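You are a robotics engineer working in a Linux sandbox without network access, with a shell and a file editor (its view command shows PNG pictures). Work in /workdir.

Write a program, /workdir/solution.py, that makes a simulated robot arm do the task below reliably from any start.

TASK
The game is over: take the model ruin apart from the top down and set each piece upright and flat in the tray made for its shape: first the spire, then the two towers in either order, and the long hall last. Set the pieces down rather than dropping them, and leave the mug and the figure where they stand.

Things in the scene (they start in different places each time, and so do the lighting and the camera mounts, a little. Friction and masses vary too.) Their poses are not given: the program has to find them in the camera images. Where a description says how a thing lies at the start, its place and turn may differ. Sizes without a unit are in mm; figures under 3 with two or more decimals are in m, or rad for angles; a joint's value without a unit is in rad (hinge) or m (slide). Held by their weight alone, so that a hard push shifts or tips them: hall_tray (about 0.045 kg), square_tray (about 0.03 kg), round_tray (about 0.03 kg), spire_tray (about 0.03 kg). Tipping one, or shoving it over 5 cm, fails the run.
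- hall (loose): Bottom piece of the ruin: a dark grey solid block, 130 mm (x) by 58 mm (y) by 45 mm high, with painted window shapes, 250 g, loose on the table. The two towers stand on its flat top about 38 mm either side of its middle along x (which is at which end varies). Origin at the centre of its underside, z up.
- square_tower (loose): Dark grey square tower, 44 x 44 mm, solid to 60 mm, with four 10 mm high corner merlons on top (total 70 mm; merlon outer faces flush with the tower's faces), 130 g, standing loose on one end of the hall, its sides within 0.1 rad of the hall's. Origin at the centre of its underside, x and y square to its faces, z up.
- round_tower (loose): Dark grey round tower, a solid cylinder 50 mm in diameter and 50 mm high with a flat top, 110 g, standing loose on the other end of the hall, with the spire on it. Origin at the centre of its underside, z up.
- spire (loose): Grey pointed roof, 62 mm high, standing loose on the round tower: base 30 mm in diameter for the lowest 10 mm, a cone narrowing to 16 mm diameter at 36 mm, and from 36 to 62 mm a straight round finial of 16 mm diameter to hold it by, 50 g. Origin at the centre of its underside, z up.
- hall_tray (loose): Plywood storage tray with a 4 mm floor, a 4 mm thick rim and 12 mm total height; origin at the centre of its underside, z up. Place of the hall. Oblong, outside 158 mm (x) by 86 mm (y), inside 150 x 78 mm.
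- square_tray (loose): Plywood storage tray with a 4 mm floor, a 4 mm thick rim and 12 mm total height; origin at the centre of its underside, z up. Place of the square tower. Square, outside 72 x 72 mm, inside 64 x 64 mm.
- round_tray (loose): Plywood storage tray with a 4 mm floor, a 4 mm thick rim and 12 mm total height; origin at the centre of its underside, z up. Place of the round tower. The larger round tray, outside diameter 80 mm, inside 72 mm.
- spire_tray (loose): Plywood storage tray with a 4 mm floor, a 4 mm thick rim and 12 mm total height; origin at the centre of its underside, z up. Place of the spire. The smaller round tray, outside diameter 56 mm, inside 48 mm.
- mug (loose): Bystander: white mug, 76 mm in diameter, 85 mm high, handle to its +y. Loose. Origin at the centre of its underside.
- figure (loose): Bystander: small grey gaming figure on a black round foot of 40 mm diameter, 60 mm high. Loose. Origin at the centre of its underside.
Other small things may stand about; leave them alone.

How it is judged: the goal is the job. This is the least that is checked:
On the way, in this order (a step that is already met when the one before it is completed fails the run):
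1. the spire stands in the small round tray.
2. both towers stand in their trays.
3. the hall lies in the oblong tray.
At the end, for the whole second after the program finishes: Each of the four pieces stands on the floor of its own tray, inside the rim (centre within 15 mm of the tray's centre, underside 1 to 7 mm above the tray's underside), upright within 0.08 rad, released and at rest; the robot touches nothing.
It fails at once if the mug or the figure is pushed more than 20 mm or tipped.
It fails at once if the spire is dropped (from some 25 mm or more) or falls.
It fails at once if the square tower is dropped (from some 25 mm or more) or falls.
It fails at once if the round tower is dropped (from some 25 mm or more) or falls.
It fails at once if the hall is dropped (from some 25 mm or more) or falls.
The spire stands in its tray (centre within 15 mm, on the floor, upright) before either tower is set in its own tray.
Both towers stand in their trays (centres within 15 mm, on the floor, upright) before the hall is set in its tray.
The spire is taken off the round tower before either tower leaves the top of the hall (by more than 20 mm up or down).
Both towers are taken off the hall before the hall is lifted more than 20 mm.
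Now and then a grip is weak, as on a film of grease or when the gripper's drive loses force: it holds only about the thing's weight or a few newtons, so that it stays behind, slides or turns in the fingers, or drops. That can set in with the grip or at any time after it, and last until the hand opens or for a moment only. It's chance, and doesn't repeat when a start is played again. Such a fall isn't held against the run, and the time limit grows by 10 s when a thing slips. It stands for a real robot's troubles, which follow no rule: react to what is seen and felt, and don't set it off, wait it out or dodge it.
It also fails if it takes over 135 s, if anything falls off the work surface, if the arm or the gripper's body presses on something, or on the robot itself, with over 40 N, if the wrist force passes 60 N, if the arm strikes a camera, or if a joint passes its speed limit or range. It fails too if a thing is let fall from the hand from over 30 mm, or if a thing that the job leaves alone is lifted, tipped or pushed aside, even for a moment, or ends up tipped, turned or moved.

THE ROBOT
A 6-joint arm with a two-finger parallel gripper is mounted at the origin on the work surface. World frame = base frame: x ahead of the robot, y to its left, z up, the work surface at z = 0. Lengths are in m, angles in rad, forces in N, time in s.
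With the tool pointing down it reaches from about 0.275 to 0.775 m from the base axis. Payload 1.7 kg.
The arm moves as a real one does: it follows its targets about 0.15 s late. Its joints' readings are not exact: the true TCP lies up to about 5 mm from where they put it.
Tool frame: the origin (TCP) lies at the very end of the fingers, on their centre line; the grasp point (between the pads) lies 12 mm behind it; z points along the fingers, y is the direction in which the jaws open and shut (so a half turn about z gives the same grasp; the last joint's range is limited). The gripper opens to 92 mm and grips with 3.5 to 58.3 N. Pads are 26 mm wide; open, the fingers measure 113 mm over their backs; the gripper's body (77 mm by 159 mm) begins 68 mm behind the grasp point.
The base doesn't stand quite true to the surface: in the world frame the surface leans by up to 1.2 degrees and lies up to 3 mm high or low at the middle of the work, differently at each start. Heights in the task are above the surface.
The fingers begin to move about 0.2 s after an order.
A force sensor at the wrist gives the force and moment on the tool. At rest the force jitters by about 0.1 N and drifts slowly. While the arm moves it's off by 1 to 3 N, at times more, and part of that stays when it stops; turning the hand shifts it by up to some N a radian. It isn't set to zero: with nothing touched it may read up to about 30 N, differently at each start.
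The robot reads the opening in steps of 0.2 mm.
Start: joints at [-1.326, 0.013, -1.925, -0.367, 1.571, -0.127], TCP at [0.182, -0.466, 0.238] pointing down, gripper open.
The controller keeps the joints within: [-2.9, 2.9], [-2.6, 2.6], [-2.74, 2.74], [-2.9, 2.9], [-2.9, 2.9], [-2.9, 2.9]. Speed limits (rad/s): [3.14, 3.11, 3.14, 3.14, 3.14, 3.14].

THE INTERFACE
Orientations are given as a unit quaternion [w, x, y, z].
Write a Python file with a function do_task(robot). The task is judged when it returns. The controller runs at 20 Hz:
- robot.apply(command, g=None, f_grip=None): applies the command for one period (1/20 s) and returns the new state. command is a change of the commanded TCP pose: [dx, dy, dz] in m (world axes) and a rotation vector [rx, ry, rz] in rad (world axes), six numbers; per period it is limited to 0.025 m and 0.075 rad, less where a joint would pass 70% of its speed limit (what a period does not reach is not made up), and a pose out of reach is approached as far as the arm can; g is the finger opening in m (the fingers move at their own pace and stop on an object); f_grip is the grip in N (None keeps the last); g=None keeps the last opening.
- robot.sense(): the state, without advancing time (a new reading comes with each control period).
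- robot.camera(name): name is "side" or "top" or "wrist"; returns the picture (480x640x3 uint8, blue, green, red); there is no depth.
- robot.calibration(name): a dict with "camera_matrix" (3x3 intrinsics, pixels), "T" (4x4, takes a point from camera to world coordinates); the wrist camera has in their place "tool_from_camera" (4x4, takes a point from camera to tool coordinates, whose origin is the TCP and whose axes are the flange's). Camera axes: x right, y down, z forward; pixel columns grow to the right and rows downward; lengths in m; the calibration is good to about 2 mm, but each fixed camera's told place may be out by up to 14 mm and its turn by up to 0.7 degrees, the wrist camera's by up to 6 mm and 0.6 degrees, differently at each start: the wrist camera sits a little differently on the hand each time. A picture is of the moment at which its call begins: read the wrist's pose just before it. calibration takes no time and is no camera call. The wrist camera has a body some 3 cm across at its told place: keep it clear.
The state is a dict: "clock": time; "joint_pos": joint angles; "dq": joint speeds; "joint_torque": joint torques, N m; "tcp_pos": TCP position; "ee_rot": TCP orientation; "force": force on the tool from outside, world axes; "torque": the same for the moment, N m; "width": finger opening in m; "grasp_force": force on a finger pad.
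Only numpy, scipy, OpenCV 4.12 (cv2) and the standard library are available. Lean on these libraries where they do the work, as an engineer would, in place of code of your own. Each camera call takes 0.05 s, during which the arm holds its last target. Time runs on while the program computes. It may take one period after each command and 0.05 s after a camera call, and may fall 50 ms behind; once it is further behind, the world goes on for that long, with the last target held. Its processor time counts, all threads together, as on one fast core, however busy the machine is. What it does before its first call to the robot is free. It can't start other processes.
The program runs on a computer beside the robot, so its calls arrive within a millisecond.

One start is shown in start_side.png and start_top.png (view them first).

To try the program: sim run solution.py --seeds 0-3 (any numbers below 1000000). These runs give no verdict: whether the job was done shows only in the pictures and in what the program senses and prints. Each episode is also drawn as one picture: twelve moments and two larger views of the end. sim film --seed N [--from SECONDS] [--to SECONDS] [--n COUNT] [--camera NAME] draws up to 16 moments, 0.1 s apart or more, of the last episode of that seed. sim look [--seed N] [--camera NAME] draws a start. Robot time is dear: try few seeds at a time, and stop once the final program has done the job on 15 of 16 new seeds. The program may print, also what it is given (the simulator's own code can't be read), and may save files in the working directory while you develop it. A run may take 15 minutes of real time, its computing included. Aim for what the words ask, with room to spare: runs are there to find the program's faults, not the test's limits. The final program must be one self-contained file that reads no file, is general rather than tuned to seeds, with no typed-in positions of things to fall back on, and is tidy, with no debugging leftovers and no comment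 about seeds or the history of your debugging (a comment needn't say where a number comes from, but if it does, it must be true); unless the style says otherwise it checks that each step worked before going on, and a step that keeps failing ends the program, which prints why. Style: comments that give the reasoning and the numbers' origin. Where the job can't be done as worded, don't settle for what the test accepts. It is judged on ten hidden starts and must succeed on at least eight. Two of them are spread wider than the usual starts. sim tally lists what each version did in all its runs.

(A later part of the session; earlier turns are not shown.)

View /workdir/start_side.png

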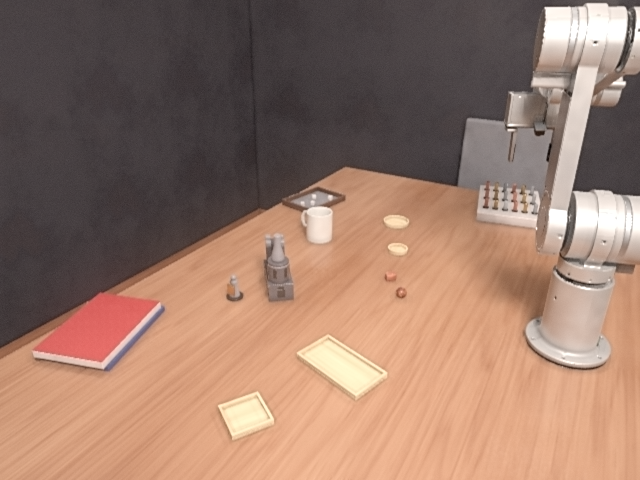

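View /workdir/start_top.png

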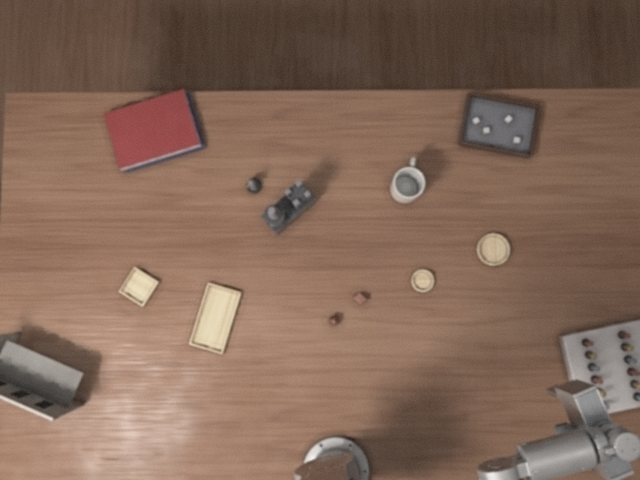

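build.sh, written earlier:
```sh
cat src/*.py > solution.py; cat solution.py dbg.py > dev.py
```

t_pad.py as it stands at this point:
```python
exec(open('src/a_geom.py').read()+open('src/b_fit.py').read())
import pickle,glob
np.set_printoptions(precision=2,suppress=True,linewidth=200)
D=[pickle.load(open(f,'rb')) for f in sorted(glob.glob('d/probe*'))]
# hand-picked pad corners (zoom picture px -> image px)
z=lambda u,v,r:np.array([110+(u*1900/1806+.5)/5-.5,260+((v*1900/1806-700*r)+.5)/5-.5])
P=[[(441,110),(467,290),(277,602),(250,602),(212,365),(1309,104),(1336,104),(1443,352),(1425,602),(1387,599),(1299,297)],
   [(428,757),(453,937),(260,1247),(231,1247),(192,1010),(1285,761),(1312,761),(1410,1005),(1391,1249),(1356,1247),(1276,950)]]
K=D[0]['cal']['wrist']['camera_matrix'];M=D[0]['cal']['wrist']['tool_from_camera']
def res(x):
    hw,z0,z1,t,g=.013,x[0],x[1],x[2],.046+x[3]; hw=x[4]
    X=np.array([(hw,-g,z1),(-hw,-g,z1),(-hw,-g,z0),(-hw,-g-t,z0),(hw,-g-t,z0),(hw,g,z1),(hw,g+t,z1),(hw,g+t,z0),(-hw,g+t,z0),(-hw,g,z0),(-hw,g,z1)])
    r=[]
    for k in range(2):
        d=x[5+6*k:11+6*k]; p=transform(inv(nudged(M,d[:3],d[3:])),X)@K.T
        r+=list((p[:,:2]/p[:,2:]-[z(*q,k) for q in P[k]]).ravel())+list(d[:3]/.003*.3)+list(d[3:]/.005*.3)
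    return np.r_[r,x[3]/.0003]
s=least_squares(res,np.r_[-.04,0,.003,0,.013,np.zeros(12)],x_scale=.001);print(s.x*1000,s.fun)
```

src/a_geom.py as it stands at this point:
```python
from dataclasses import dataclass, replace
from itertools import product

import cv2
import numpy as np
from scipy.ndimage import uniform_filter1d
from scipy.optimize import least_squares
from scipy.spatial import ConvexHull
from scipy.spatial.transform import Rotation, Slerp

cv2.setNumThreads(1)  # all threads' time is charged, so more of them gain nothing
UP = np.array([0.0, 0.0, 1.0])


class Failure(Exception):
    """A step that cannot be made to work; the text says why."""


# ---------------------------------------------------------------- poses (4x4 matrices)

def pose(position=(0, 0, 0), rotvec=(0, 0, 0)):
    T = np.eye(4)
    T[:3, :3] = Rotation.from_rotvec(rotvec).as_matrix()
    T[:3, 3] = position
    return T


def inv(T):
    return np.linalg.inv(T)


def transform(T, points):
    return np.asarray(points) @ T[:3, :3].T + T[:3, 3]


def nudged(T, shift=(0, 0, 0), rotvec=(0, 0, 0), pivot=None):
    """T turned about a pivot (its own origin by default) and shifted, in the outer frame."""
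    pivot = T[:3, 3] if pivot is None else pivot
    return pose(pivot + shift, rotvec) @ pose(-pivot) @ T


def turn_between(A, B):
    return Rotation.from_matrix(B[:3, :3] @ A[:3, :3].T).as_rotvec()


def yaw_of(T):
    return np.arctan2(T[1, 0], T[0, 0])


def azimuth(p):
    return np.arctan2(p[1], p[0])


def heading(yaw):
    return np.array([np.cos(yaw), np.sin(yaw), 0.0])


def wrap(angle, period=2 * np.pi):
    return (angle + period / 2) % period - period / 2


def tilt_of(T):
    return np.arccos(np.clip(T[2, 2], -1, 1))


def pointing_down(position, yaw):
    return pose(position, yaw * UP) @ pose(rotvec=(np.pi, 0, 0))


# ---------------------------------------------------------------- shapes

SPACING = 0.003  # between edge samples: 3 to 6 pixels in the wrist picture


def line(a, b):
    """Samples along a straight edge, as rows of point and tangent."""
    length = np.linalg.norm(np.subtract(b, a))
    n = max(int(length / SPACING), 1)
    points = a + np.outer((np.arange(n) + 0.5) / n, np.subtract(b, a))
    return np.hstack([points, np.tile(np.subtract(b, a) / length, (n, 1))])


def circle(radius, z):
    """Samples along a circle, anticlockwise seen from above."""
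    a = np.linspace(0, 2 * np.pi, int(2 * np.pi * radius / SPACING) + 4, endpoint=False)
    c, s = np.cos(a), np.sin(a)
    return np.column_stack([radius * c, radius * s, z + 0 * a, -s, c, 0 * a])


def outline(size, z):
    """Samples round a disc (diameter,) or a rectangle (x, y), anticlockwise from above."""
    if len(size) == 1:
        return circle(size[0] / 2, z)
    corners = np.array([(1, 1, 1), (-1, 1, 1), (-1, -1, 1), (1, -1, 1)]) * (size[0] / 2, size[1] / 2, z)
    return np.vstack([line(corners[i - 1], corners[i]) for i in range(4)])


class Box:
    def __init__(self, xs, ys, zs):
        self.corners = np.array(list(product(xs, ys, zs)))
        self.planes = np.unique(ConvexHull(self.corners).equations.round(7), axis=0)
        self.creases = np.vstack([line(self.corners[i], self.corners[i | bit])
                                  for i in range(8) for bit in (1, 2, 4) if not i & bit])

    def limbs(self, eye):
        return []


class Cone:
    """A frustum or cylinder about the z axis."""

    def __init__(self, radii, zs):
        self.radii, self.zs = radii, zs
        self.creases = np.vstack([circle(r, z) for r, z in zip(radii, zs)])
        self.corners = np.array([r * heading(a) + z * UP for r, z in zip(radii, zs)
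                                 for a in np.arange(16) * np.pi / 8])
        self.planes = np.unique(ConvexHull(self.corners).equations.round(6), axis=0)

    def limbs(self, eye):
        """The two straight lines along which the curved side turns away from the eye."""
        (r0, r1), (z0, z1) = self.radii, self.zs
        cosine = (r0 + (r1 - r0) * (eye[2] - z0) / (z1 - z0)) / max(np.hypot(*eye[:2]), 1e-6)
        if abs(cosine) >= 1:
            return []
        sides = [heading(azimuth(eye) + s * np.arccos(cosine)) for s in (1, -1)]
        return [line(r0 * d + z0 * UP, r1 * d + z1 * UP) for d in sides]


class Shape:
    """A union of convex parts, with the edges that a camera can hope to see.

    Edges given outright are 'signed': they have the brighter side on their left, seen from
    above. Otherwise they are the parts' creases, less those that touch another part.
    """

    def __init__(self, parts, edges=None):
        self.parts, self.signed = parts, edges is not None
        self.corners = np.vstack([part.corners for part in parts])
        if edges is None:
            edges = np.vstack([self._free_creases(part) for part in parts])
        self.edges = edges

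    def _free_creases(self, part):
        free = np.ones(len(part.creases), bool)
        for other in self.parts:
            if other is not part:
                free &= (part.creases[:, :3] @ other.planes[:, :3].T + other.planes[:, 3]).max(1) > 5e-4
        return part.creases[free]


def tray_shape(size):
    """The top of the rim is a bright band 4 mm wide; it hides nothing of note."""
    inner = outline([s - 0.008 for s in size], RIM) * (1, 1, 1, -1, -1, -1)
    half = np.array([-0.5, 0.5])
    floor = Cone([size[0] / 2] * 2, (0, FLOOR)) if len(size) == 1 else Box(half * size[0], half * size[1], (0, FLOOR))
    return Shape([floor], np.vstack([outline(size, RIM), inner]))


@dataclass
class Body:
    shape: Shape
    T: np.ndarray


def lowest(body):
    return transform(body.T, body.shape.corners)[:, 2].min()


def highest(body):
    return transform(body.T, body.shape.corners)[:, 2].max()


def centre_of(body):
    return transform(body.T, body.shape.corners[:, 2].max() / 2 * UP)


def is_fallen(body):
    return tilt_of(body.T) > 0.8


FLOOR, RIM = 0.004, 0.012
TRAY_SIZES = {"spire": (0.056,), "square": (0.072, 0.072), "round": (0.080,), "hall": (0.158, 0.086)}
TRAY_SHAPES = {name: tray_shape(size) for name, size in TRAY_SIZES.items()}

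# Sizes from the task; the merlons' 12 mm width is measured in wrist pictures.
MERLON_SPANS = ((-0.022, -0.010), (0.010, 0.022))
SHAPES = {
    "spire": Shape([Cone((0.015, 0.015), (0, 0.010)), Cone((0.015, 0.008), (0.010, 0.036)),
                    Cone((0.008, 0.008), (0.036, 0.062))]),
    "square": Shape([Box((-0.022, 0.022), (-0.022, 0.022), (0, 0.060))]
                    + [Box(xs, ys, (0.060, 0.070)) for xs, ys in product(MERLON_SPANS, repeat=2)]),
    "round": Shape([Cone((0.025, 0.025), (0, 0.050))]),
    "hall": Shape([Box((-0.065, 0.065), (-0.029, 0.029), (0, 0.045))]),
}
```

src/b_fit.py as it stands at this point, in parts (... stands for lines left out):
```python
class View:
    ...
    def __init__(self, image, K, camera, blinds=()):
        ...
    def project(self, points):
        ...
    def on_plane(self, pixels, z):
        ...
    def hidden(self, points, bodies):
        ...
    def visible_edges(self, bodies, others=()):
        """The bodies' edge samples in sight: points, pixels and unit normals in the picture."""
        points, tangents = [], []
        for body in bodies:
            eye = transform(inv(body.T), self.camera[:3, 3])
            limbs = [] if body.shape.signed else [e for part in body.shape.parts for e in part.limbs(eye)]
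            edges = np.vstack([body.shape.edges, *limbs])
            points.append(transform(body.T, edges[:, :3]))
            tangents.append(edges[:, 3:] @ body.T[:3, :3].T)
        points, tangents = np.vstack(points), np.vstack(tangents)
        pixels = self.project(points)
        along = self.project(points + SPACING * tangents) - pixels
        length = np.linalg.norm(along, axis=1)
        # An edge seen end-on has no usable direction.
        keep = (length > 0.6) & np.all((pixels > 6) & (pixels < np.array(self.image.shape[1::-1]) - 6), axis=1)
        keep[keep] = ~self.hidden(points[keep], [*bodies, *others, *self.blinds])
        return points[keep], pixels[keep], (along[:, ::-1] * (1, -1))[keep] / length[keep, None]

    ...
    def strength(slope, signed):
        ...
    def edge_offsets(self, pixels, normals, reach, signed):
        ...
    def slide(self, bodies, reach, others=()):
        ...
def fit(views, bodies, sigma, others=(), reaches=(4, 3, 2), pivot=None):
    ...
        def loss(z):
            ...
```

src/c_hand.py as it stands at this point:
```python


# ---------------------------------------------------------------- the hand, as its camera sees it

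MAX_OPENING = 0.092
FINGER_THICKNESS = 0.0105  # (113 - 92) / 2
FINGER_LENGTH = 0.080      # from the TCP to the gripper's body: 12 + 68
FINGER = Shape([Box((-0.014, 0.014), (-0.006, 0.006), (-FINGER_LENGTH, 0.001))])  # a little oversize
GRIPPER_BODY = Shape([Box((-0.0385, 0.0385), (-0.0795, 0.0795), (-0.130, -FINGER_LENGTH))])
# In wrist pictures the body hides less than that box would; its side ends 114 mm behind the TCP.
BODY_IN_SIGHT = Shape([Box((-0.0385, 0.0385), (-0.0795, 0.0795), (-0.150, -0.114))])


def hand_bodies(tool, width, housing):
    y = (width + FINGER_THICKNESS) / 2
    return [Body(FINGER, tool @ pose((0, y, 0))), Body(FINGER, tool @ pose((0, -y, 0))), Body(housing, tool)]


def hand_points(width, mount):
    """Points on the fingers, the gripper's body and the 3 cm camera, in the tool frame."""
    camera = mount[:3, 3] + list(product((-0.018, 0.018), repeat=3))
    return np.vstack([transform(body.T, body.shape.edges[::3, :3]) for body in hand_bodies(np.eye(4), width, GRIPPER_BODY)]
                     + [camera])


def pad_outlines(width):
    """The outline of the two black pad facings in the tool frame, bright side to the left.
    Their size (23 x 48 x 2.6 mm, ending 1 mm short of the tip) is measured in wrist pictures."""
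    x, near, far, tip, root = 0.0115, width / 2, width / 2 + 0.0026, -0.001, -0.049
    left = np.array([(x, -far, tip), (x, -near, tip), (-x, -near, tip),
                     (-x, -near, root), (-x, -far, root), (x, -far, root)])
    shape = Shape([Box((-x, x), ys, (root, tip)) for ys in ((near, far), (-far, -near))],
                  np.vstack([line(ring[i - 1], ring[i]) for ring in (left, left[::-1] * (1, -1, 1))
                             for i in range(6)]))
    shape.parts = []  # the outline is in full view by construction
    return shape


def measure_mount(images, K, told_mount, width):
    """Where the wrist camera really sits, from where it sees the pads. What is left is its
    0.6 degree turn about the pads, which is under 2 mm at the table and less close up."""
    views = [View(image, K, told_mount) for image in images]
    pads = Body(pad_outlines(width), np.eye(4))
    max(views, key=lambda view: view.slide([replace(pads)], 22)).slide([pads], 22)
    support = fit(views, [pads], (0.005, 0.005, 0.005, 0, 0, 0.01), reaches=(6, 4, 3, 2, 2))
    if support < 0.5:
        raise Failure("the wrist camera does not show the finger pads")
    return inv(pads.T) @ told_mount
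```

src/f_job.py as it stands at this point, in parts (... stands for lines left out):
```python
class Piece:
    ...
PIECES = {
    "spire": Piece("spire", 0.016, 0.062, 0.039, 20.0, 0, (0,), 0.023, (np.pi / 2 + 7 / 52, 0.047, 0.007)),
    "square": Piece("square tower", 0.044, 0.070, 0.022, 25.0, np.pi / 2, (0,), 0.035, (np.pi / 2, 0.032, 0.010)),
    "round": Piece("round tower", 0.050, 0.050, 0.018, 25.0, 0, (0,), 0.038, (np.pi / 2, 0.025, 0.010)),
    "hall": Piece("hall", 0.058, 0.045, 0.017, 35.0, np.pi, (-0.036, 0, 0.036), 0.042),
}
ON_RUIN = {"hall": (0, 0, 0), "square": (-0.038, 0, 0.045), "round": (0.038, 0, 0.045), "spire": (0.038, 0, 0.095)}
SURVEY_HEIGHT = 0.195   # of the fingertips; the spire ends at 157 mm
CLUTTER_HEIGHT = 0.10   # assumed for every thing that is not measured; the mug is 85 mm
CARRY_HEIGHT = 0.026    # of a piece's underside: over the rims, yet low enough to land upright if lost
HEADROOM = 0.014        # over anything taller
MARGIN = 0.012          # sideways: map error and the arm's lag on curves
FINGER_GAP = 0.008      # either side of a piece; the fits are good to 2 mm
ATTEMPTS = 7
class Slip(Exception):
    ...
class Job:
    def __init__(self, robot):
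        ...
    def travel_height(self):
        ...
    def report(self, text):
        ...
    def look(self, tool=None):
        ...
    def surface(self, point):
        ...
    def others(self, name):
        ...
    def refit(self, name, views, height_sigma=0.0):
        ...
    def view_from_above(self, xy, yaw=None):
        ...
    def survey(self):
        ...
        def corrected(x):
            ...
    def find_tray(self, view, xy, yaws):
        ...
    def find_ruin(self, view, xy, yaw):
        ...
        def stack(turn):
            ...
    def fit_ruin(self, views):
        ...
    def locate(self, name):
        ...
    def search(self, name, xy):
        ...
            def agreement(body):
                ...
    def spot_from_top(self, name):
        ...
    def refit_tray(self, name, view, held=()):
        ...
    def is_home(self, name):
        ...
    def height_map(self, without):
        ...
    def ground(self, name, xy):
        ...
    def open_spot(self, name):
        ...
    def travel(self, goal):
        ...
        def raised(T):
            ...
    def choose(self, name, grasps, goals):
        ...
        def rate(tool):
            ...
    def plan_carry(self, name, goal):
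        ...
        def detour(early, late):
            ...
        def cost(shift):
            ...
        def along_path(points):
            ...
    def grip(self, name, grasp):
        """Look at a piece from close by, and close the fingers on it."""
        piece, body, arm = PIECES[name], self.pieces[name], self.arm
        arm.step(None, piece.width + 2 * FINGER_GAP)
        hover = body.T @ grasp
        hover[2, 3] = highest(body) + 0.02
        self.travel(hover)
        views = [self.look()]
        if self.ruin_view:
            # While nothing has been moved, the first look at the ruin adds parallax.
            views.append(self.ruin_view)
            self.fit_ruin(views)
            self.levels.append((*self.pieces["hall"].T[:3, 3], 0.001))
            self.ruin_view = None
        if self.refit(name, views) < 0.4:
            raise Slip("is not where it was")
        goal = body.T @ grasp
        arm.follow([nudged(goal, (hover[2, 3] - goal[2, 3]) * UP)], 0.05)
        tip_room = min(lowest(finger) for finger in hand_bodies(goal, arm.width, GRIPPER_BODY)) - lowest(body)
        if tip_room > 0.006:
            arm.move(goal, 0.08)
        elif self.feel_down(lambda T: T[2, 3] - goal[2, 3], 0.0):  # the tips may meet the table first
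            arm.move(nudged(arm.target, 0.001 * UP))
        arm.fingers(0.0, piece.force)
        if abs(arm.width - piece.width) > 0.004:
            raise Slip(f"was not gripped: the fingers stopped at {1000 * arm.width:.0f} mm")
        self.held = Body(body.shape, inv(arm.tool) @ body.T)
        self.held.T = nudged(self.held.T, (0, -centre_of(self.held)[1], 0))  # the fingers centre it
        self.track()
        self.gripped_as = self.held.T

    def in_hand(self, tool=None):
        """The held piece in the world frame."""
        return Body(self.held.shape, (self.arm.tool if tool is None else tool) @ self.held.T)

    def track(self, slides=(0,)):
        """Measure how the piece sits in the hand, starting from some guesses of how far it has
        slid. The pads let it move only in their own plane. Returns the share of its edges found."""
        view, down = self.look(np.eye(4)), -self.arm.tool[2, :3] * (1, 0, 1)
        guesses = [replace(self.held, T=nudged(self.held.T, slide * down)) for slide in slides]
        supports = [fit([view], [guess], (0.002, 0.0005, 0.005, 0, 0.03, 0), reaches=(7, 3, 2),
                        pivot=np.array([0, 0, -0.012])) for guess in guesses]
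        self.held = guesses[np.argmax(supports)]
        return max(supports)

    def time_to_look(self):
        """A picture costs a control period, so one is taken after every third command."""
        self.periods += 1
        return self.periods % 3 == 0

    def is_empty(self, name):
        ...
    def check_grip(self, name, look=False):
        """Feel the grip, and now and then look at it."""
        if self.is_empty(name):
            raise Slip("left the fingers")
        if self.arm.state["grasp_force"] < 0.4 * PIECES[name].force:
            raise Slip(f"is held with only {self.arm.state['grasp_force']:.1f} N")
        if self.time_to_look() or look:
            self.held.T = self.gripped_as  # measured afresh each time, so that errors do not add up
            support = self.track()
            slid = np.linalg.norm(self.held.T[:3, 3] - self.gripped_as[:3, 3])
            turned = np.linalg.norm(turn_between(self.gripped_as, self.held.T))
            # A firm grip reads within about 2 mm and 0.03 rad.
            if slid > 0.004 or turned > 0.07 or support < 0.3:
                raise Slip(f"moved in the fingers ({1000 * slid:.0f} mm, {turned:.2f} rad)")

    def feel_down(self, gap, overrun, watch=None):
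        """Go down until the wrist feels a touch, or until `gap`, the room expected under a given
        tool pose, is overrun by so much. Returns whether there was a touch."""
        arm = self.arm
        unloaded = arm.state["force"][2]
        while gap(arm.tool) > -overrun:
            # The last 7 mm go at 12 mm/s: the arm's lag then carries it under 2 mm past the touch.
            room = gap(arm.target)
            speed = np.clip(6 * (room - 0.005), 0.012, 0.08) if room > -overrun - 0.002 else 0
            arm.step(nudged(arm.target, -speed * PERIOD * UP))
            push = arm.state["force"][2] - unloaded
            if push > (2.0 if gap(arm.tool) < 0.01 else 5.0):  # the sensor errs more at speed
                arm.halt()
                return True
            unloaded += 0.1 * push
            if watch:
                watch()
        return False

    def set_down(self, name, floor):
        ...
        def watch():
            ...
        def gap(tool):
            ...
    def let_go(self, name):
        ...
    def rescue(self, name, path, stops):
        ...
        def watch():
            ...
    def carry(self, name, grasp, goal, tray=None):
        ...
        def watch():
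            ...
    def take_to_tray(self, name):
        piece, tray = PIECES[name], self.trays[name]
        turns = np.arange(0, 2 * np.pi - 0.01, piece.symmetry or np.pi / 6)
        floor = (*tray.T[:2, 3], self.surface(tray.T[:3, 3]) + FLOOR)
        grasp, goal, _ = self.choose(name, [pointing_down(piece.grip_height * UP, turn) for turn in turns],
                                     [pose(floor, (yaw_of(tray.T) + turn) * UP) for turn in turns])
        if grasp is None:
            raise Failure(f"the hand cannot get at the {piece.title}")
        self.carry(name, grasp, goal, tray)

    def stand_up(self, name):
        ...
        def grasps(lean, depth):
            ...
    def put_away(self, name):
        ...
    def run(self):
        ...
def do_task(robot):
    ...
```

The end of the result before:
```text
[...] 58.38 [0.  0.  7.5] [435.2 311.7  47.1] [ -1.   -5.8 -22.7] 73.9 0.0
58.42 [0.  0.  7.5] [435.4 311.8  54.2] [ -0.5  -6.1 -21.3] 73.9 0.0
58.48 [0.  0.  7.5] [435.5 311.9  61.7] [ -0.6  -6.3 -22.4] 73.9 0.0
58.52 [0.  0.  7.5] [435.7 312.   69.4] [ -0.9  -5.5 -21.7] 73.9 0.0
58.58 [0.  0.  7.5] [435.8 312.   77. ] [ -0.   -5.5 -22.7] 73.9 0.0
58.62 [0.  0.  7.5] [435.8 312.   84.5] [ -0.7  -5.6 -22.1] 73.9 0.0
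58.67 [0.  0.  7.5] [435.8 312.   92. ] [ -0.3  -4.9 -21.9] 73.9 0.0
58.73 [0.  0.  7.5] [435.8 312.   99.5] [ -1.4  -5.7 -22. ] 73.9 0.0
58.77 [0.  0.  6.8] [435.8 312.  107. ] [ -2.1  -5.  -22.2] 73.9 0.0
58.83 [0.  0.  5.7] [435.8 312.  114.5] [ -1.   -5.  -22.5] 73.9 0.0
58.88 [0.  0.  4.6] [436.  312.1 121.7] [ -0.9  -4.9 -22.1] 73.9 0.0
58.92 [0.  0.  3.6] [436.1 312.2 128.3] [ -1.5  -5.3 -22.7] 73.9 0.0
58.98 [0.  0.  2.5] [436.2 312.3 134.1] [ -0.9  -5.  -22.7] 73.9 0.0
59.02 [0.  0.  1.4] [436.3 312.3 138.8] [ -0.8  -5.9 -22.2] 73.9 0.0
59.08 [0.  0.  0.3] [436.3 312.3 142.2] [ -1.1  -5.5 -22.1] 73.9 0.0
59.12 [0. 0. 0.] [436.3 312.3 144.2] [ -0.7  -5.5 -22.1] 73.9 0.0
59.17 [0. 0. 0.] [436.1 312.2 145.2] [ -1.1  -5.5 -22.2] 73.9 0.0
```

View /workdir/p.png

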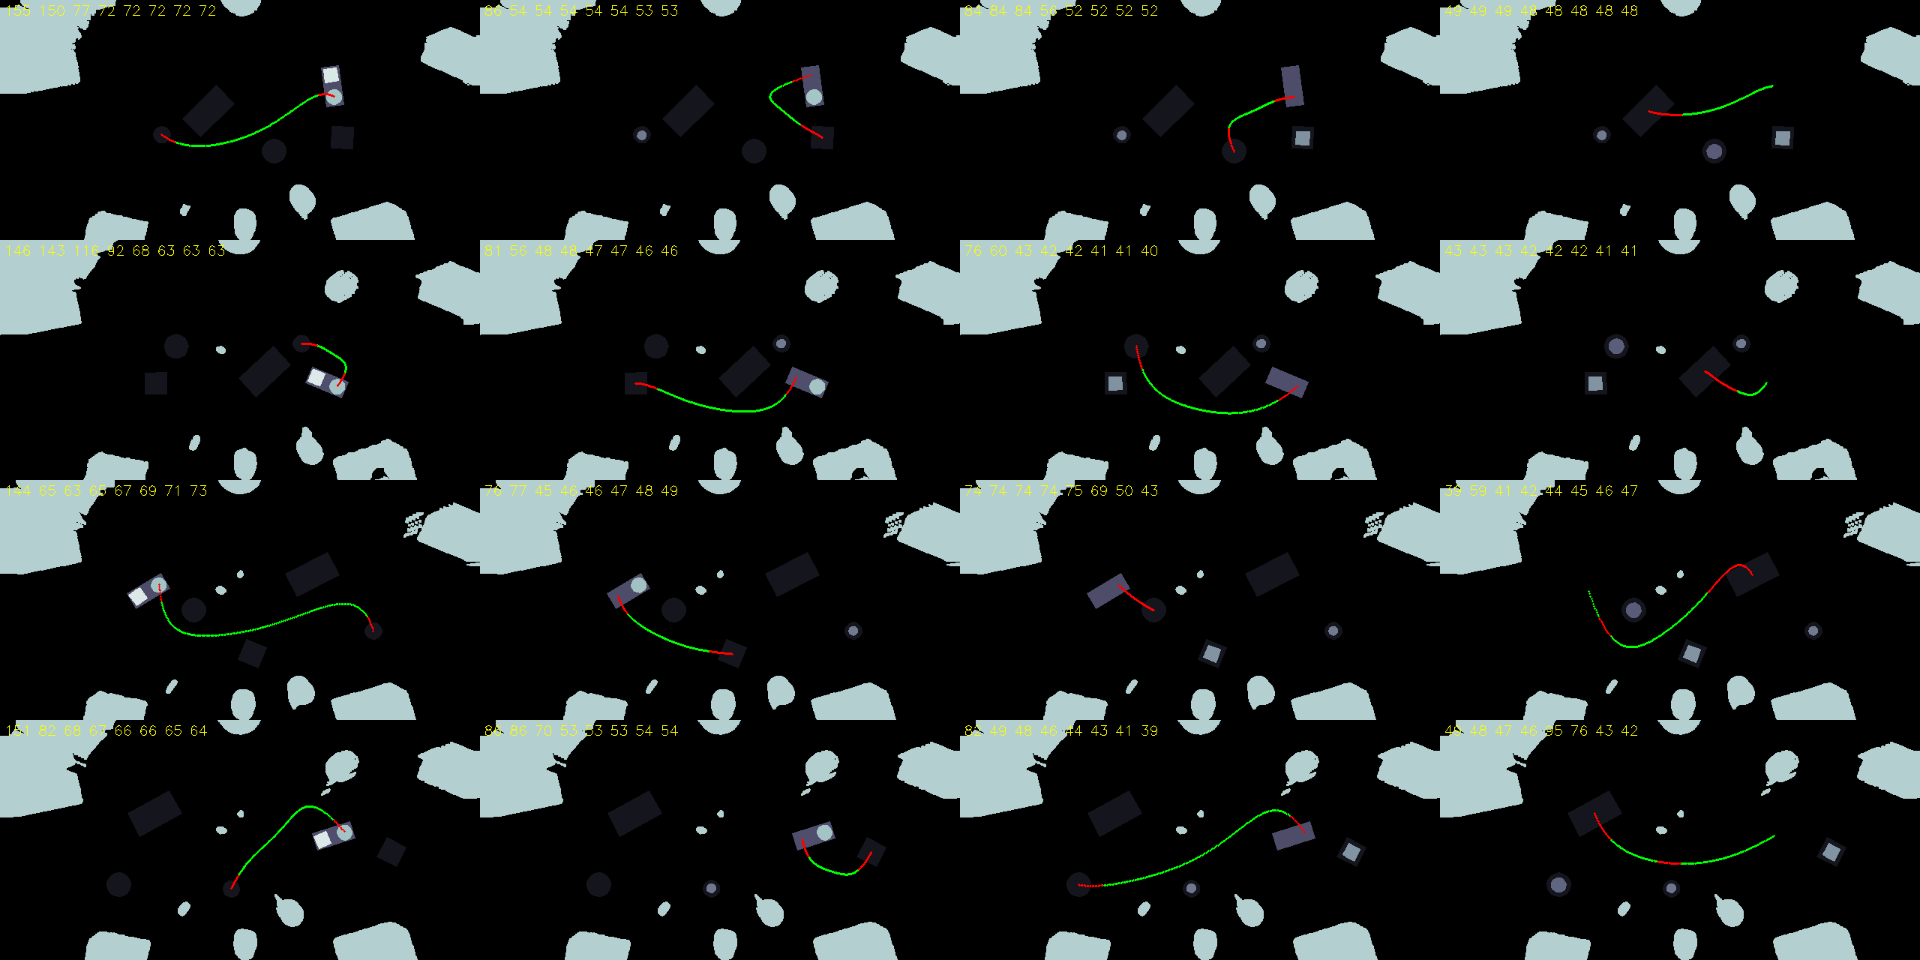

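```bash
cd /workdir; python3 show.py d/run_16194349.pk 17 24.6 9 f; cp m.png m1.png;  python3 show.py d/run_15726860.pk 58.5 63.3 9 f s | head -70
```

View /workdir/m.png

```text
17.18 0.97 [('spire', array([ 0.7, -0.3, 38.7]))] [179.8   0.1 -60. ]
17.38 0.95 [('spire', array([ 0.7, -0.3, 38.8]))] [179.8   0.1 -60. ]
17.57 0.92 [('spire', array([ 0.7, -0.3, 38.5]))] [179.9   0.1 -60. ]
17.77 0.94 [('spire', array([ 0.5, -0.4, 38.3]))] [-179.8   -0.1  -60. ]
17.98 0.97 [('spire', array([ 0.4, -0.4, 38.5]))] [-179.8   -0.1  -60. ]
18.18 0.97 [('spire', array([ 0.7, -0.4, 38.7]))] [179.9   0.  -60. ]
18.38 0.95 [('spire', array([ 0.8, -0.3, 38.4]))] [-180.    0.  -60.]
18.57 0.97 [('spire', array([ 0.6, -0.3, 38.2]))] [-179.7   -0.1  -60. ]
18.77 0.97 [('spire', array([ 0.7, -0.4, 37.8]))] [-179.6   -0.2  -60. ]
18.98 0.97 [('spire', array([ 0.5, -0.4, 38.4]))] [-179.8   -0.1  -60. ]
19.18 0.97 [('spire', array([ 0.7, -0.4, 38. ]))] [-179.7   -0.1  -60. ]
19.38 0.94 [('spire', array([ 0.7, -0.4, 38.1]))] [-179.8   -0.1  -60. ]
19.57 0.89 [('spire', array([ 1. , -0.3, 38.6]))] [179.7   0.2 -60. ]
19.77 0.94 [('spire', array([ 0.6, -0.4, 38.1]))] [-179.7   -0.2  -60. ]
19.98 0.86 [('spire', array([ 0.4, -0.4, 38.7]))] [180.   0. -60.]
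20.18 0.86 [('spire', array([ 0.4, -0.4, 38.7]))] [-180.    0.  -60.]
20.38 0.81 [('spire', array([ 0.8, -0.3, 39.2]))] [179.4   0.4 -60. ]
20.57 0.80 [('spire', array([ 0.2, -0.5, 39. ]))] [180.   0. -60.]
20.77 0.74 [('spire', array([ 0.2, -0.5, 38.9]))] [180.   0. -60.]
20.98 0.80 [('spire', array([ 0.6, -0.6, 38.5]))] [179.7   0.2 -60. ]
20.98 0.97 [('Tspire', array([610.9, -29. ,  -3.3]))] [0. 0. 0.]
21.38 0.77 [('spire', array([ 0.3, -0.7, 39.2]))] [179.5   0.3 -60. ]
21.57 0.89 [('spire', array([-0.4, -0.7, 41. ]))] [179.2   0.4 -60. ]
21.77 0.86 [('spire', array([-0.6, -0.8, 41.9]))] [179.    0.6 -60. ]
21.98 0.83 [('spire', array([-0.8, -0.8, 42.4]))] [178.9   0.7 -60. ]
22.18 0.94 [('spire', array([-1. , -0.8, 42.9]))] [178.7   0.8 -60.1]
22.38 0.94 [('spire', array([-1. , -0.8, 43.3]))] [178.6   0.8 -60.1]
24.52 0.89 [('spire', array([610.3, -30.5,   0.5]))] [ 0.  0. 60.]
24.52 0.99 [('Tspire', array([611.4, -29.6,  -3.3]))] [0. 0. 0.]
58.64 0.74 [('hall', array([ 0. ,  0.2, 17.6]))] [-180.    -0.6    0. ]
58.84 0.81 [('hall', array([-0.1,  0.2, 17.6]))] [-180.    -0.7    0. ]
59.04 0.81 [('hall', array([-0.1,  0.2, 17.6]))] [-180.    -0.6    0. ]
59.24 0.82 [('hall', array([-0.1,  0.2, 17.5]))] [-180.    -0.7    0. ]
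59.44 0.80 [('hall', array([-0.1,  0.1, 17.6]))] [-180.    -0.7    0. ]
59.59 0.98 [('Thall', array([ 420.6, -105.5,    7.5]))] [  0.   0. 135.]
59.84 0.80 [('hall', array([-0.1,  0.3, 17.1]))] [-180.    -0.7    0. ]
60.04 0.75 [('hall', array([-0.1,  0.3, 17.1]))] [-180.    -0.7    0. ]
60.24 0.81 [('hall', array([-0.8,  0.4, 16.3]))] [-180.    -1.6    0. ]
60.44 0.85 [('hall', array([-4.2,  0.2, 13.7]))] [-180.    -6.1    0. ]
60.64 0.88 [('hall', array([-4.3,  0. , 13.8]))] [-180.    -6.2    0. ]
60.84 0.82 [('hall', array([-4.3,  0. , 13.6]))] [-180.    -6.2    0. ]
61.04 0.86 [('hall', array([-4.2,  0.1, 13.4]))] [-180.    -6.2    0. ]
63.19 0.66 [('hall', array([ 420.8, -105.1,   15.2]))] [  0.    0.  -44.8]
63.19 0.97 [('Thall', array([ 420.4, -105.5,    7.5]))] [  0.    0.  135.1]
58.54 [ 0. -9.  0.] [431.4   0.7  49.5] [-17.9  -2.   -7.3] 57.8 35.0
58.59 [-0.1 -9.   0. ] [431.6  -5.3  49.5] [-17.1  -1.6  -7.8] 57.8 35.0
58.64 [-0.3 -9.   0. ] [431.8 -11.9  49.5] [-18.3  -1.4  -7.2] 57.8 35.0
58.74 [-0.6 -9.   0. ] [431.7 -26.3  49.6] [-17.4  -2.2  -7.7] 57.8 35.0
58.79 [-0.8 -9.   0. ] [431.5 -32.3  49.6] [-18.2  -1.1  -7.6] 57.8 35.0
58.84 [-1.  -8.9  0. ] [431.2 -38.9  49.6] [-18.5  -0.8  -7.9] 57.8 35.0
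58.94 [-1.3 -8.9  0. ] [430.2 -53.3  49.7] [-18.1  -2.4  -8.3] 57.8 35.0
58.99 [-1.5 -8.8  0. ] [429.5 -59.3  49.7] [-17.6  -0.9  -8.3] 57.8 35.0
59.04 [-1.5 -7.5  0. ] [428.7 -65.8  49.6] [-17.2  -1.3  -8.1] 57.8 35.0
59.14 [-1.5 -6.2  0. ] [426.4 -79.4  49.6] [-17.7  -2.1  -7.9] 57.8 35.0
59.19 [-1.3 -4.9  0. ] [425.4 -84.5  49.6] [-18.4  -1.2  -8.6] 57.8 35.0
59.24 [-1.  -3.7  0. ] [424.4 -89.4  49.6] [-18.1  -1.8  -7.7] 57.8 35.0
59.34 [-0.7 -2.4  0. ] [422.6 -97.8  49.6] [-19.   -1.8  -8.4] 57.8 35.0
59.39 [-0.4 -1.2  0. ] [ 421.9 -100.5   49.6] [-18.6  -1.3  -8.5] 57.8 35.0
59.44 [0. 0. 0.] [ 421.4 -102.7   49.6] [-18.1  -1.1  -7.9] 57.8 35.0
59.54 [0. 0. 0.] [ 420.8 -105.1   49.6] [-17.8  -1.2  -8.1] 57.8 35.0
59.59 [0. 0. 0.] [ 420.7 -105.5   49.6] [-17.6  -1.4  -7.8] 57.8 35.0
59.69 [0.3 0.1 0. ] [ 420.6 -105.8   49.6] [-17.5  -1.1  -7.8] 57.8 35.0
59.74 [0.3 0.1 0. ] [ 420.5 -105.8   49.5] [-17.6  -1.3  -7.9] 57.8 35.0
59.79 [0.3 0.1 0. ] [ 420.5 -105.8   49.6] [-17.6  -1.2  -7.9] 57.8 35.0
59.84 [ 0.  0. -4.] [ 420.7 -106.    49.9] [-17.9  -1.5  -7.9] 57.8 35.0
59.94 [ 0.   0.  -3.9] [ 421.5 -106.5   49.1] [-17.4  -1.8  -7.2] 57.8 35.0
59.99 [ 0.   0.  -2.7] [ 421.5 -106.4   47.2] [-17.6  -1.5  -7.7] 57.8 35.0
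60.04 [ 0.   0.  -1.9] [ 421.3 -106.4   44.7] [-17.6  -1.4  -7.4] 57.8 35.0
60.14 [ 0.   0.  -1.3] [ 420.3 -106.    38.9] [-17.5  -1.   -8.3] 57.8 35.0
60.19 [ 0.   0.  -0.9] [ 419.9 -105.8   36.8] [-17.9  -1.3  -8.2] 57.8 35.0
60.24 [ 0.   0.  -0.7] [ 419.9 -105.9   35.7] [-18.   -1.4  -7.9] 57.8 35.0
60.34 [ 0.   0.  -0.6] [ 420.2 -106.    34.5] [-17.8  -1.3  -7.9] 57.8 35.0
60.39 [ 0.   0.  -0.6] [ 420.3 -106.    34.1] [-17.7  -1.5  -8. ] 57.8 35.0
60.44 [ 0.   0.  -0.6] [ 420.4 -106.1   33.8] [-17.9  -1.3  -7.4] 57.8 35.0
60.54 [ 0.   0.  -0.6] [ 420.5 -106.1   32.9] [-18.2  -1.5  -7.6] 57.8 35.0
60.59 [ 0.   0.  -0.6] [ 420.4 -106.1   32.4] [-18.1  -1.6  -7.9] 57.8 35.0
60.64 [ 0.   0.  -0.6] [ 420.4 -106.1   32. ] [-17.8  -1.4  -7.6] 57.8 35.0
60.74 [ 0.   0.  -0.6] [ 420.4 -106.    30.9] [-17.7  -1.   -8. ] 57.8 35.0
60.79 [ 0.   0.  -0.6] [ 420.3 -106.    30.4] [-17.8  -1.4  -7.8] 57.8 35.0
60.84 [ 0.   0.  -0.6] [ 420.3 -106.    30. ] [-17.6  -1.3  -7.8] 57.8 35.0
60.94 [ 0.   0.  -0.6] [ 420.3 -105.9   29. ] [-17.5  -1.7  -8. ] 57.8 35.0
60.99 [ 0.   0.  -0.6] [ 420.2 -105.7   28.5] [-17.6  -1.7  -8. ] 57.8 35.0
61.04 [ 0.   0.  -0.6] [ 420.3 -105.6   28.1] [-17.7  -1.3  -7.8] 57.8 35.0
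61.14 [ 0.   0.  -0.6] [ 420.4 -105.6   27.4] [-21.8   0.1   3.3] 57.8 35.0
61.19 [-0.2 -0.3  1.7] [ 420.7 -105.8   27.4] [-21.9  -0.1   5.3] 57.8 35.0
61.24 [0. 0. 0.] [ 420.8 -105.8   27.4] [-21.5  -0.1   4.4] 57.8 35.0
61.29 [0. 0. 0.] [ 420.8 -105.8   27.4] [-21.2   0.1   4.3] 57.8 35.0
61.34 [0. 0. 0.] [ 420.7 -105.8   27.4] [-21.2   0.3   4.3] 57.8 35.0
61.39 [0. 0. 0.] [ 420.7 -105.8   27.4] [-21.    0.4   4.3] 57.8 35.0
61.44 [0. 0. 0.] [ 420.8 -105.8   27.4] [-21.2   0.7   4.3] 57.8 35.0
61.49 [0. 0. 0.] [ 420.7 -105.8   27.4] [-17.7  -1.8  -5.2] 63.8 0.0
61.54 [0. 0. 0.] [ 420.7 -105.8   27.4] [-17.8  -1.5  -5.7] 70.4 0.0
61.59 [0. 0. 0.] [ 420.7 -105.8   27.4] [-17.7  -1.7  -5.3] 72.8 0.0
61.64 [0. 0. 0.] [ 420.7 -105.8   27.4] [-17.7  -1.6  -5.3] 73.5 0.0
61.69 [0. 0. 0.] [ 420.6 -105.8   27.3] [-17.5  -1.7  -5.3] 73.9 0.0
61.74 [0. 0. 0.] [ 420.5 -105.7   27.2] [-17.6  -1.5  -5.6] 73.9 0.0
61.79 [0. 0. 0.] [ 420.4 -105.7   27.1] [-17.8  -1.4  -5.6] 73.9 0.0
61.84 [0.  0.  1.1] [ 420.4 -105.7   27.2] [-17.7  -1.5  -5.6] 73.9 0.0
61.89 [0.  0.  2.1] [ 420.4 -105.7   27.4] [-17.5  -1.5  -5.4] 73.9 0.0
```

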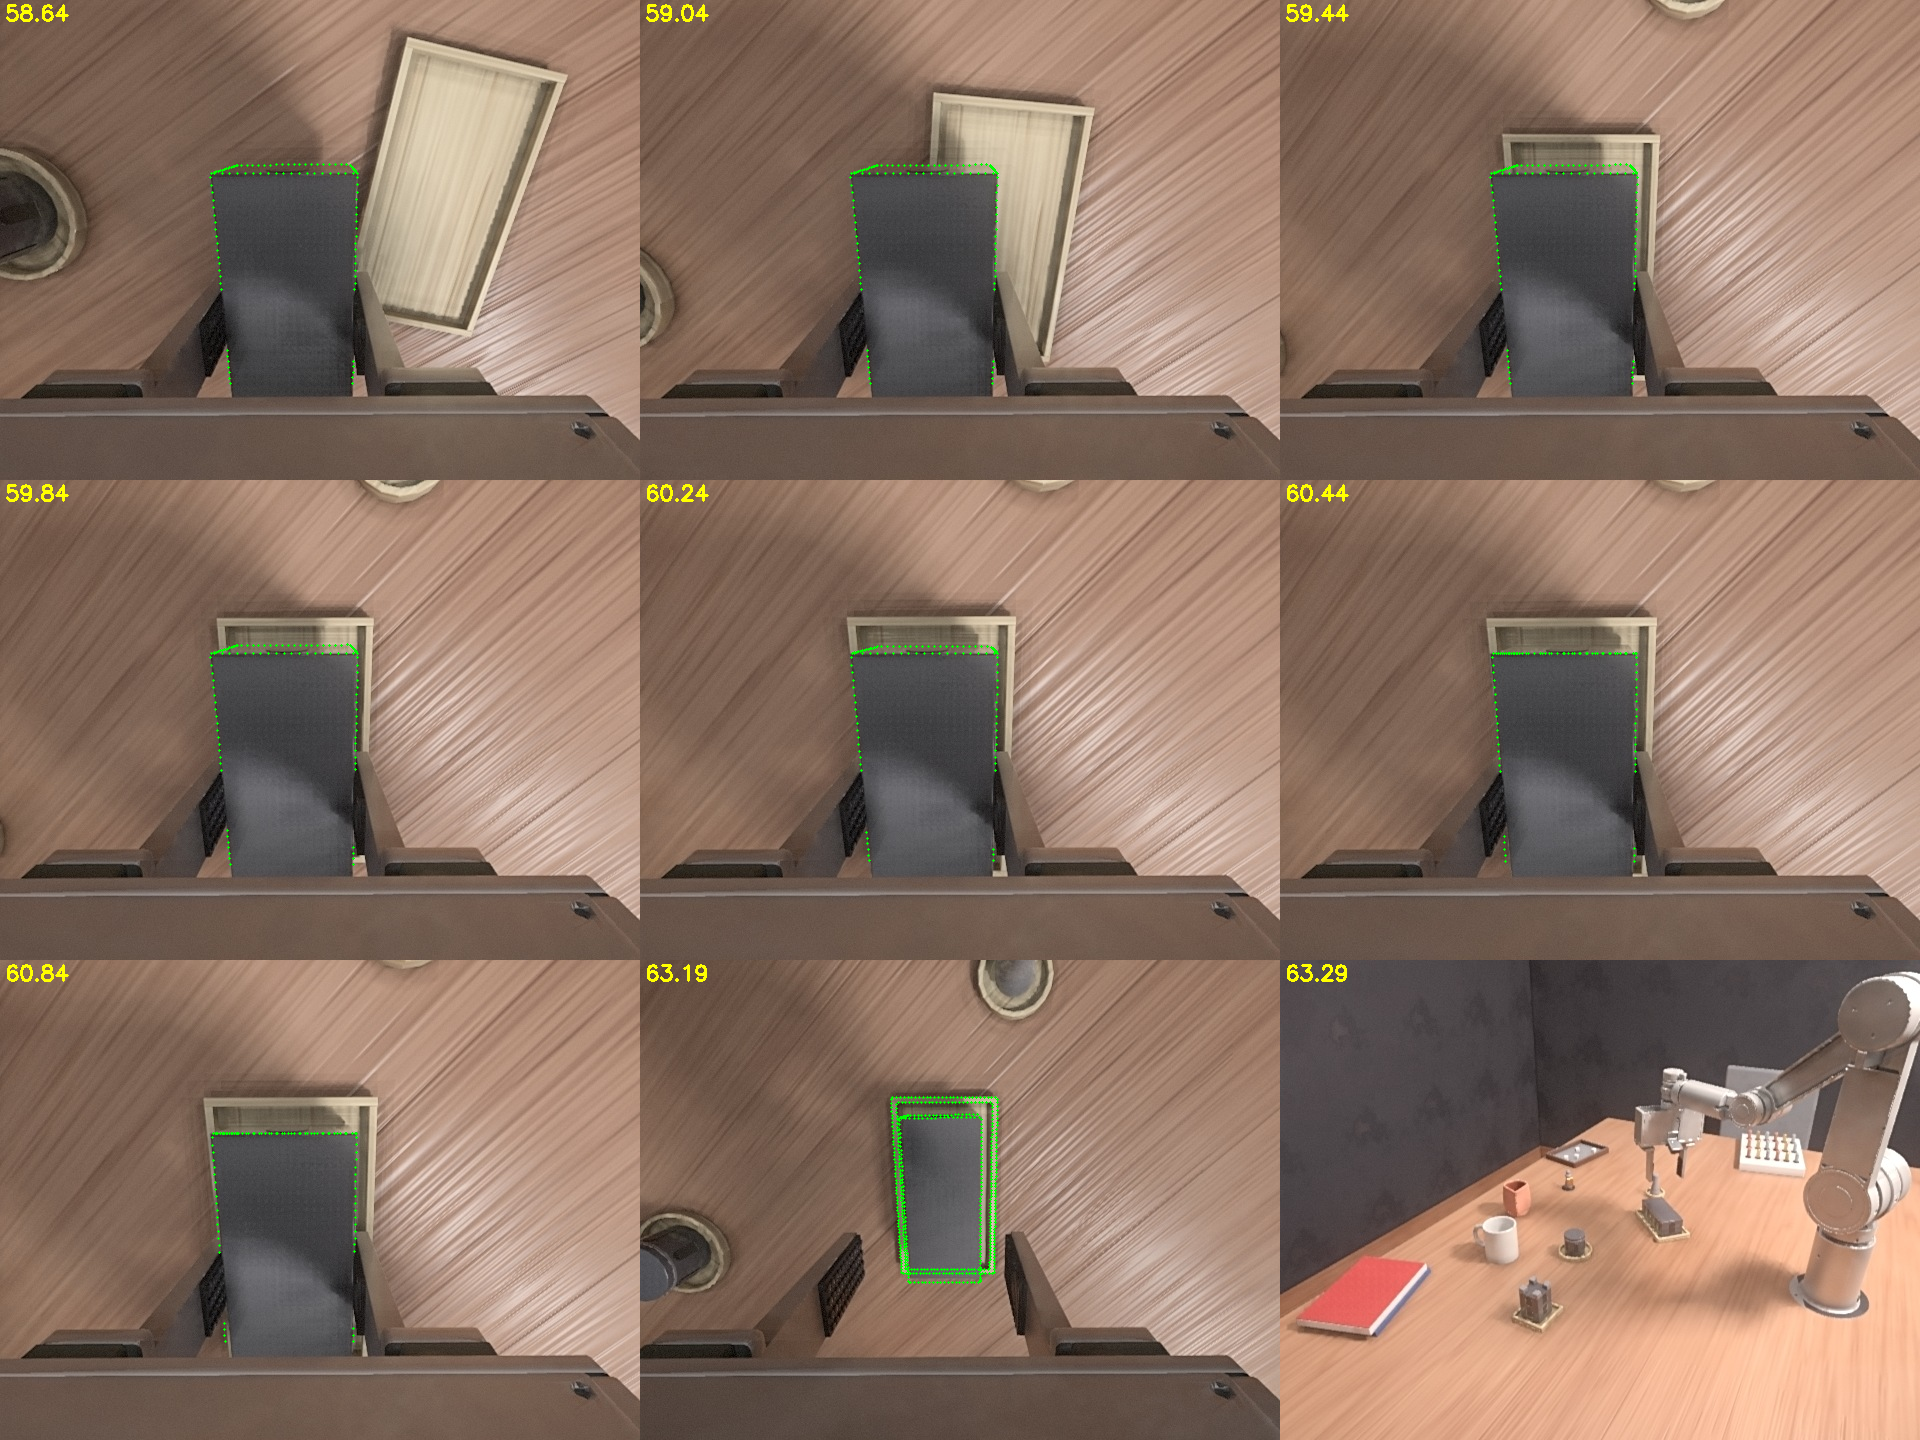

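```bash
cd /workdir; python3 - <<'E'
p='src/a_geom.py';s=open(p).read()
a=s.index('class Shape:');b=s.index('def tray_shape')
s=s[:a]+'''class Shape:
    """A union of convex parts, with the edges that a camera can hope to see.

    Edges given outright are 'signed': they have the brighter side on their left, seen from
    above. Otherwise they are the parts' creases, less those that touch another part.
    """

    def __init__(self, parts, edges=None):
        self.parts, self.signed, self.edges = parts, edges is not None, edges
        if edges is None:
            self.creases = [self._free_creases(part) for part in parts]
            self.edges = np.vstack(self.creases)

    @cached_property
    def corners(self):
        return np.vstack([part.corners for part in self.parts])

    def _free_creases(self, part):
        free = np.ones(len(part.creases), bool)
        for other in self.parts:
            if other is not part:
                free &= (part.creases[:, :3] @ other.planes[:, :3].T + other.planes[:, 3]).max(1) > 5e-4
        return part.creases[free]

    def edges_facing(self, eye):
        """The edges to look for from a point. A face seen at under 12 degrees mirrors what is
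        behind it, so its far edge is faint and would be confused with its near one."""
        if self.signed:
            return self.edges
        edges = []
        for part, creases in zip(self.parts, self.creases):
            sight = eye - creases[:, :3]
            facing = sight @ part.planes[:, :3].T / np.linalg.norm(sight, axis=1, keepdims=True)
            borders = creases[:, :3] @ part.planes[:, :3].T + part.planes[:, 3] > -1e-4
            edges += [creases[np.any(borders & (facing > 0.2), axis=1)], *part.limbs(eye)]
        return np.vstack(edges)


'''+s[b:]
s=s.replace("from itertools","from functools import cached_property\nfrom itertools")
open(p,'w').write(s)
p='src/b_fit.py';s=open(p).read()
a=s.index("            eye = transform(inv(body.T), self.camera[:3, 3])\n            limbs");b=s.index("            points.append(")
s=s[:a]+"            edges = body.shape.edges_facing(transform(inv(body.T), self.camera[:3, 3]))\n"+s[b:]
open(p,'w').write(s)
p='src/c_hand.py';s=open(p).read()
a=s.index("    shape = Shape([Box((-x");b=s.index("\n\ndef measure_mount")
s=s[:a]+'''    rings = (left, left[::-1] * (1, -1, 1))
    return Shape([], np.vstack([line(ring[i - 1], ring[i]) for ring in rings for i in range(6)]))
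'''+s[b:]
open(p,'w').write(s)
p='src/f_job.py';s=open(p).read()
a=s.index("    def track(");b=s.index("    def time_to_look")
s=s[:a]+'''    def measure_hold(self, slides=(0,)):
        """How the piece sits in the hand, and the share of its edges found. The pads let it move
        only in their own plane. If it is not about where it was, wider searches start from some
        guesses of how far it has slid; they can go astray, so they must fit clearly better."""
        view, down = self.look(np.eye(4)), -self.arm.tool[2, :3] * (1, 0, 1)

        def attempt(slide, reaches, handicap):
            guess = replace(self.held, T=nudged(self.held.T, slide * down))
            support = fit([view], [guess], (0.002, 0.0005, 0.005, 0, 0.03, 0), reaches=reaches, pivot=GRASP_POINT)
            return guess, support - handicap

        results = [attempt(0, (3, 2), 0)]
        if results[0][1] < 0.8:
            results += [attempt(slide, (7, 3, 2), 0.1) for slide in slides]
        return max(results, key=lambda result: result[1])

    def track(self, slides=(0,)):
        """Follow the piece in the hand. Returns whether it has moved, or is no longer seen.
        A firm grip reads within about 2 mm and 0.02 rad; such noise is not let add up."""
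        seen, support = self.measure_hold(slides)
        moved = (np.linalg.norm(seen.T[:3, 3] - self.held.T[:3, 3]) > 0.0035
                 or np.linalg.norm(turn_between(self.held.T, seen.T)) > 0.06)
        if moved:
            self.held = seen
        return moved or support < 0.3

'''+s[b:]
a=s.index("        if self.time_to_look() or look:");b=s.index("    def feel_down")
s=s[:a]+'''        if (self.time_to_look() or look) and self.track():
            raise Slip("moved in the fingers")

'''+s[b:]
s=s.replace('''        self.track()
        self.gripped_as = self.held.T''','''        self.held, _ = self.measure_hold()
        self.gripped_as = self.held.T''')
s=s.replace("floor = (*tray.T[:2, 3], self.surface(tray.T[:3, 3]) + FLOOR)","""# The tray's apparent size and the table's plane each give its height to about 2 mm.
        floor = (*tray.T[:2, 3], (tray.T[2, 3] + self.surface(tray.T[:3, 3])) / 2 + FLOOR)""")
open(p,'w').write(s)
p='src/c_hand.py';s=open(p).read()
s=s.replace("MAX_OPENING = 0.092\n","MAX_OPENING = 0.092\nGRASP_POINT = np.array([0, 0, -0.012])\n")
open(p,'w').write(s)
E
cat > inject.py <<'E'

# ---- development only: make a piece fall over in mid-carry
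import json as _js
_todo=_js.load(open('inject.json'))
_cg=Job.check_grip
def _cg2(s,name,look=False):
    arm=s.arm
    if name in _todo and _L.get('plans'):
        (P,bare),h=_L['plans'][-1]
        k=np.argmin(np.linalg.norm(P[:,:3,3]-arm.target[:3,3],axis=1))
        if k>_todo[name][1] and bare[max(k-10,0):k+25].all():
            ang=_todo.pop(name)[0]; T=arm.target
            if ang:
                for i in range(6): arm.step()
                arm.move(nudged(T,0.015*UP)@pose(rotvec=(0,ang,0)))
                arm.fingers(.09); arm.move(nudged(arm.target,0.06*UP)); arm.move(nudged(T,0.07*UP)); arm.fingers(0)
            else:
                for i in range(1,7): arm.step(P[min(k+3*i,239)],.09)
                arm.move(nudged(arm.target,0.07*UP)); arm.fingers(0)
            print('INJECTED',name,arm.state['clock'])
    return _cg(s,name,look)
Job.check_grip=_cg2
E
echo 'cat dev.py inject.py > inj.py' >> build.sh; sh build.sh; rm d/run*; echo '{"spire":[0.9,100],"round":[1.0,90]}' > inject.json; sim run inj.py --seeds 4
```

```text
seed 4: stopped at 87.79 s: the arm or the gripper's body pressed on something with over 40 N (arm forearm on table_c0) (87.79 s, 1.12 s of it while the program computed)
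  peaks (forces smoothed over 0.04 s; joint_speed as a share of its limit): {'wrist_N': 42.32, 'joint_speed': 0.7}
  printed:
    INJECTED spire 23.3667
     23.4 s: the spire left the fingers
     23.4 s: the spire came down
     28.5 s: found the spire on its side
     38.2 s: DEBUG landed True -1.1 tray 3.0
     51.7 s: DEBUG landed True -0.5 tray 3.1
     65.1 s: DEBUG landed True 0.7 tray -0.8
     66.9 s: the spire stands in its tray DEBUG [ 5.3 -1.9  6.1]
     78.1 s: DEBUG landed True -2.0 tray 0.8
     80.0 s: the square tower stands in its tray DEBUG [ 6.6 -1.1  2.5]
seed 4 drawn, picture: /workdir/pics/film_14_4.png
1 run
```

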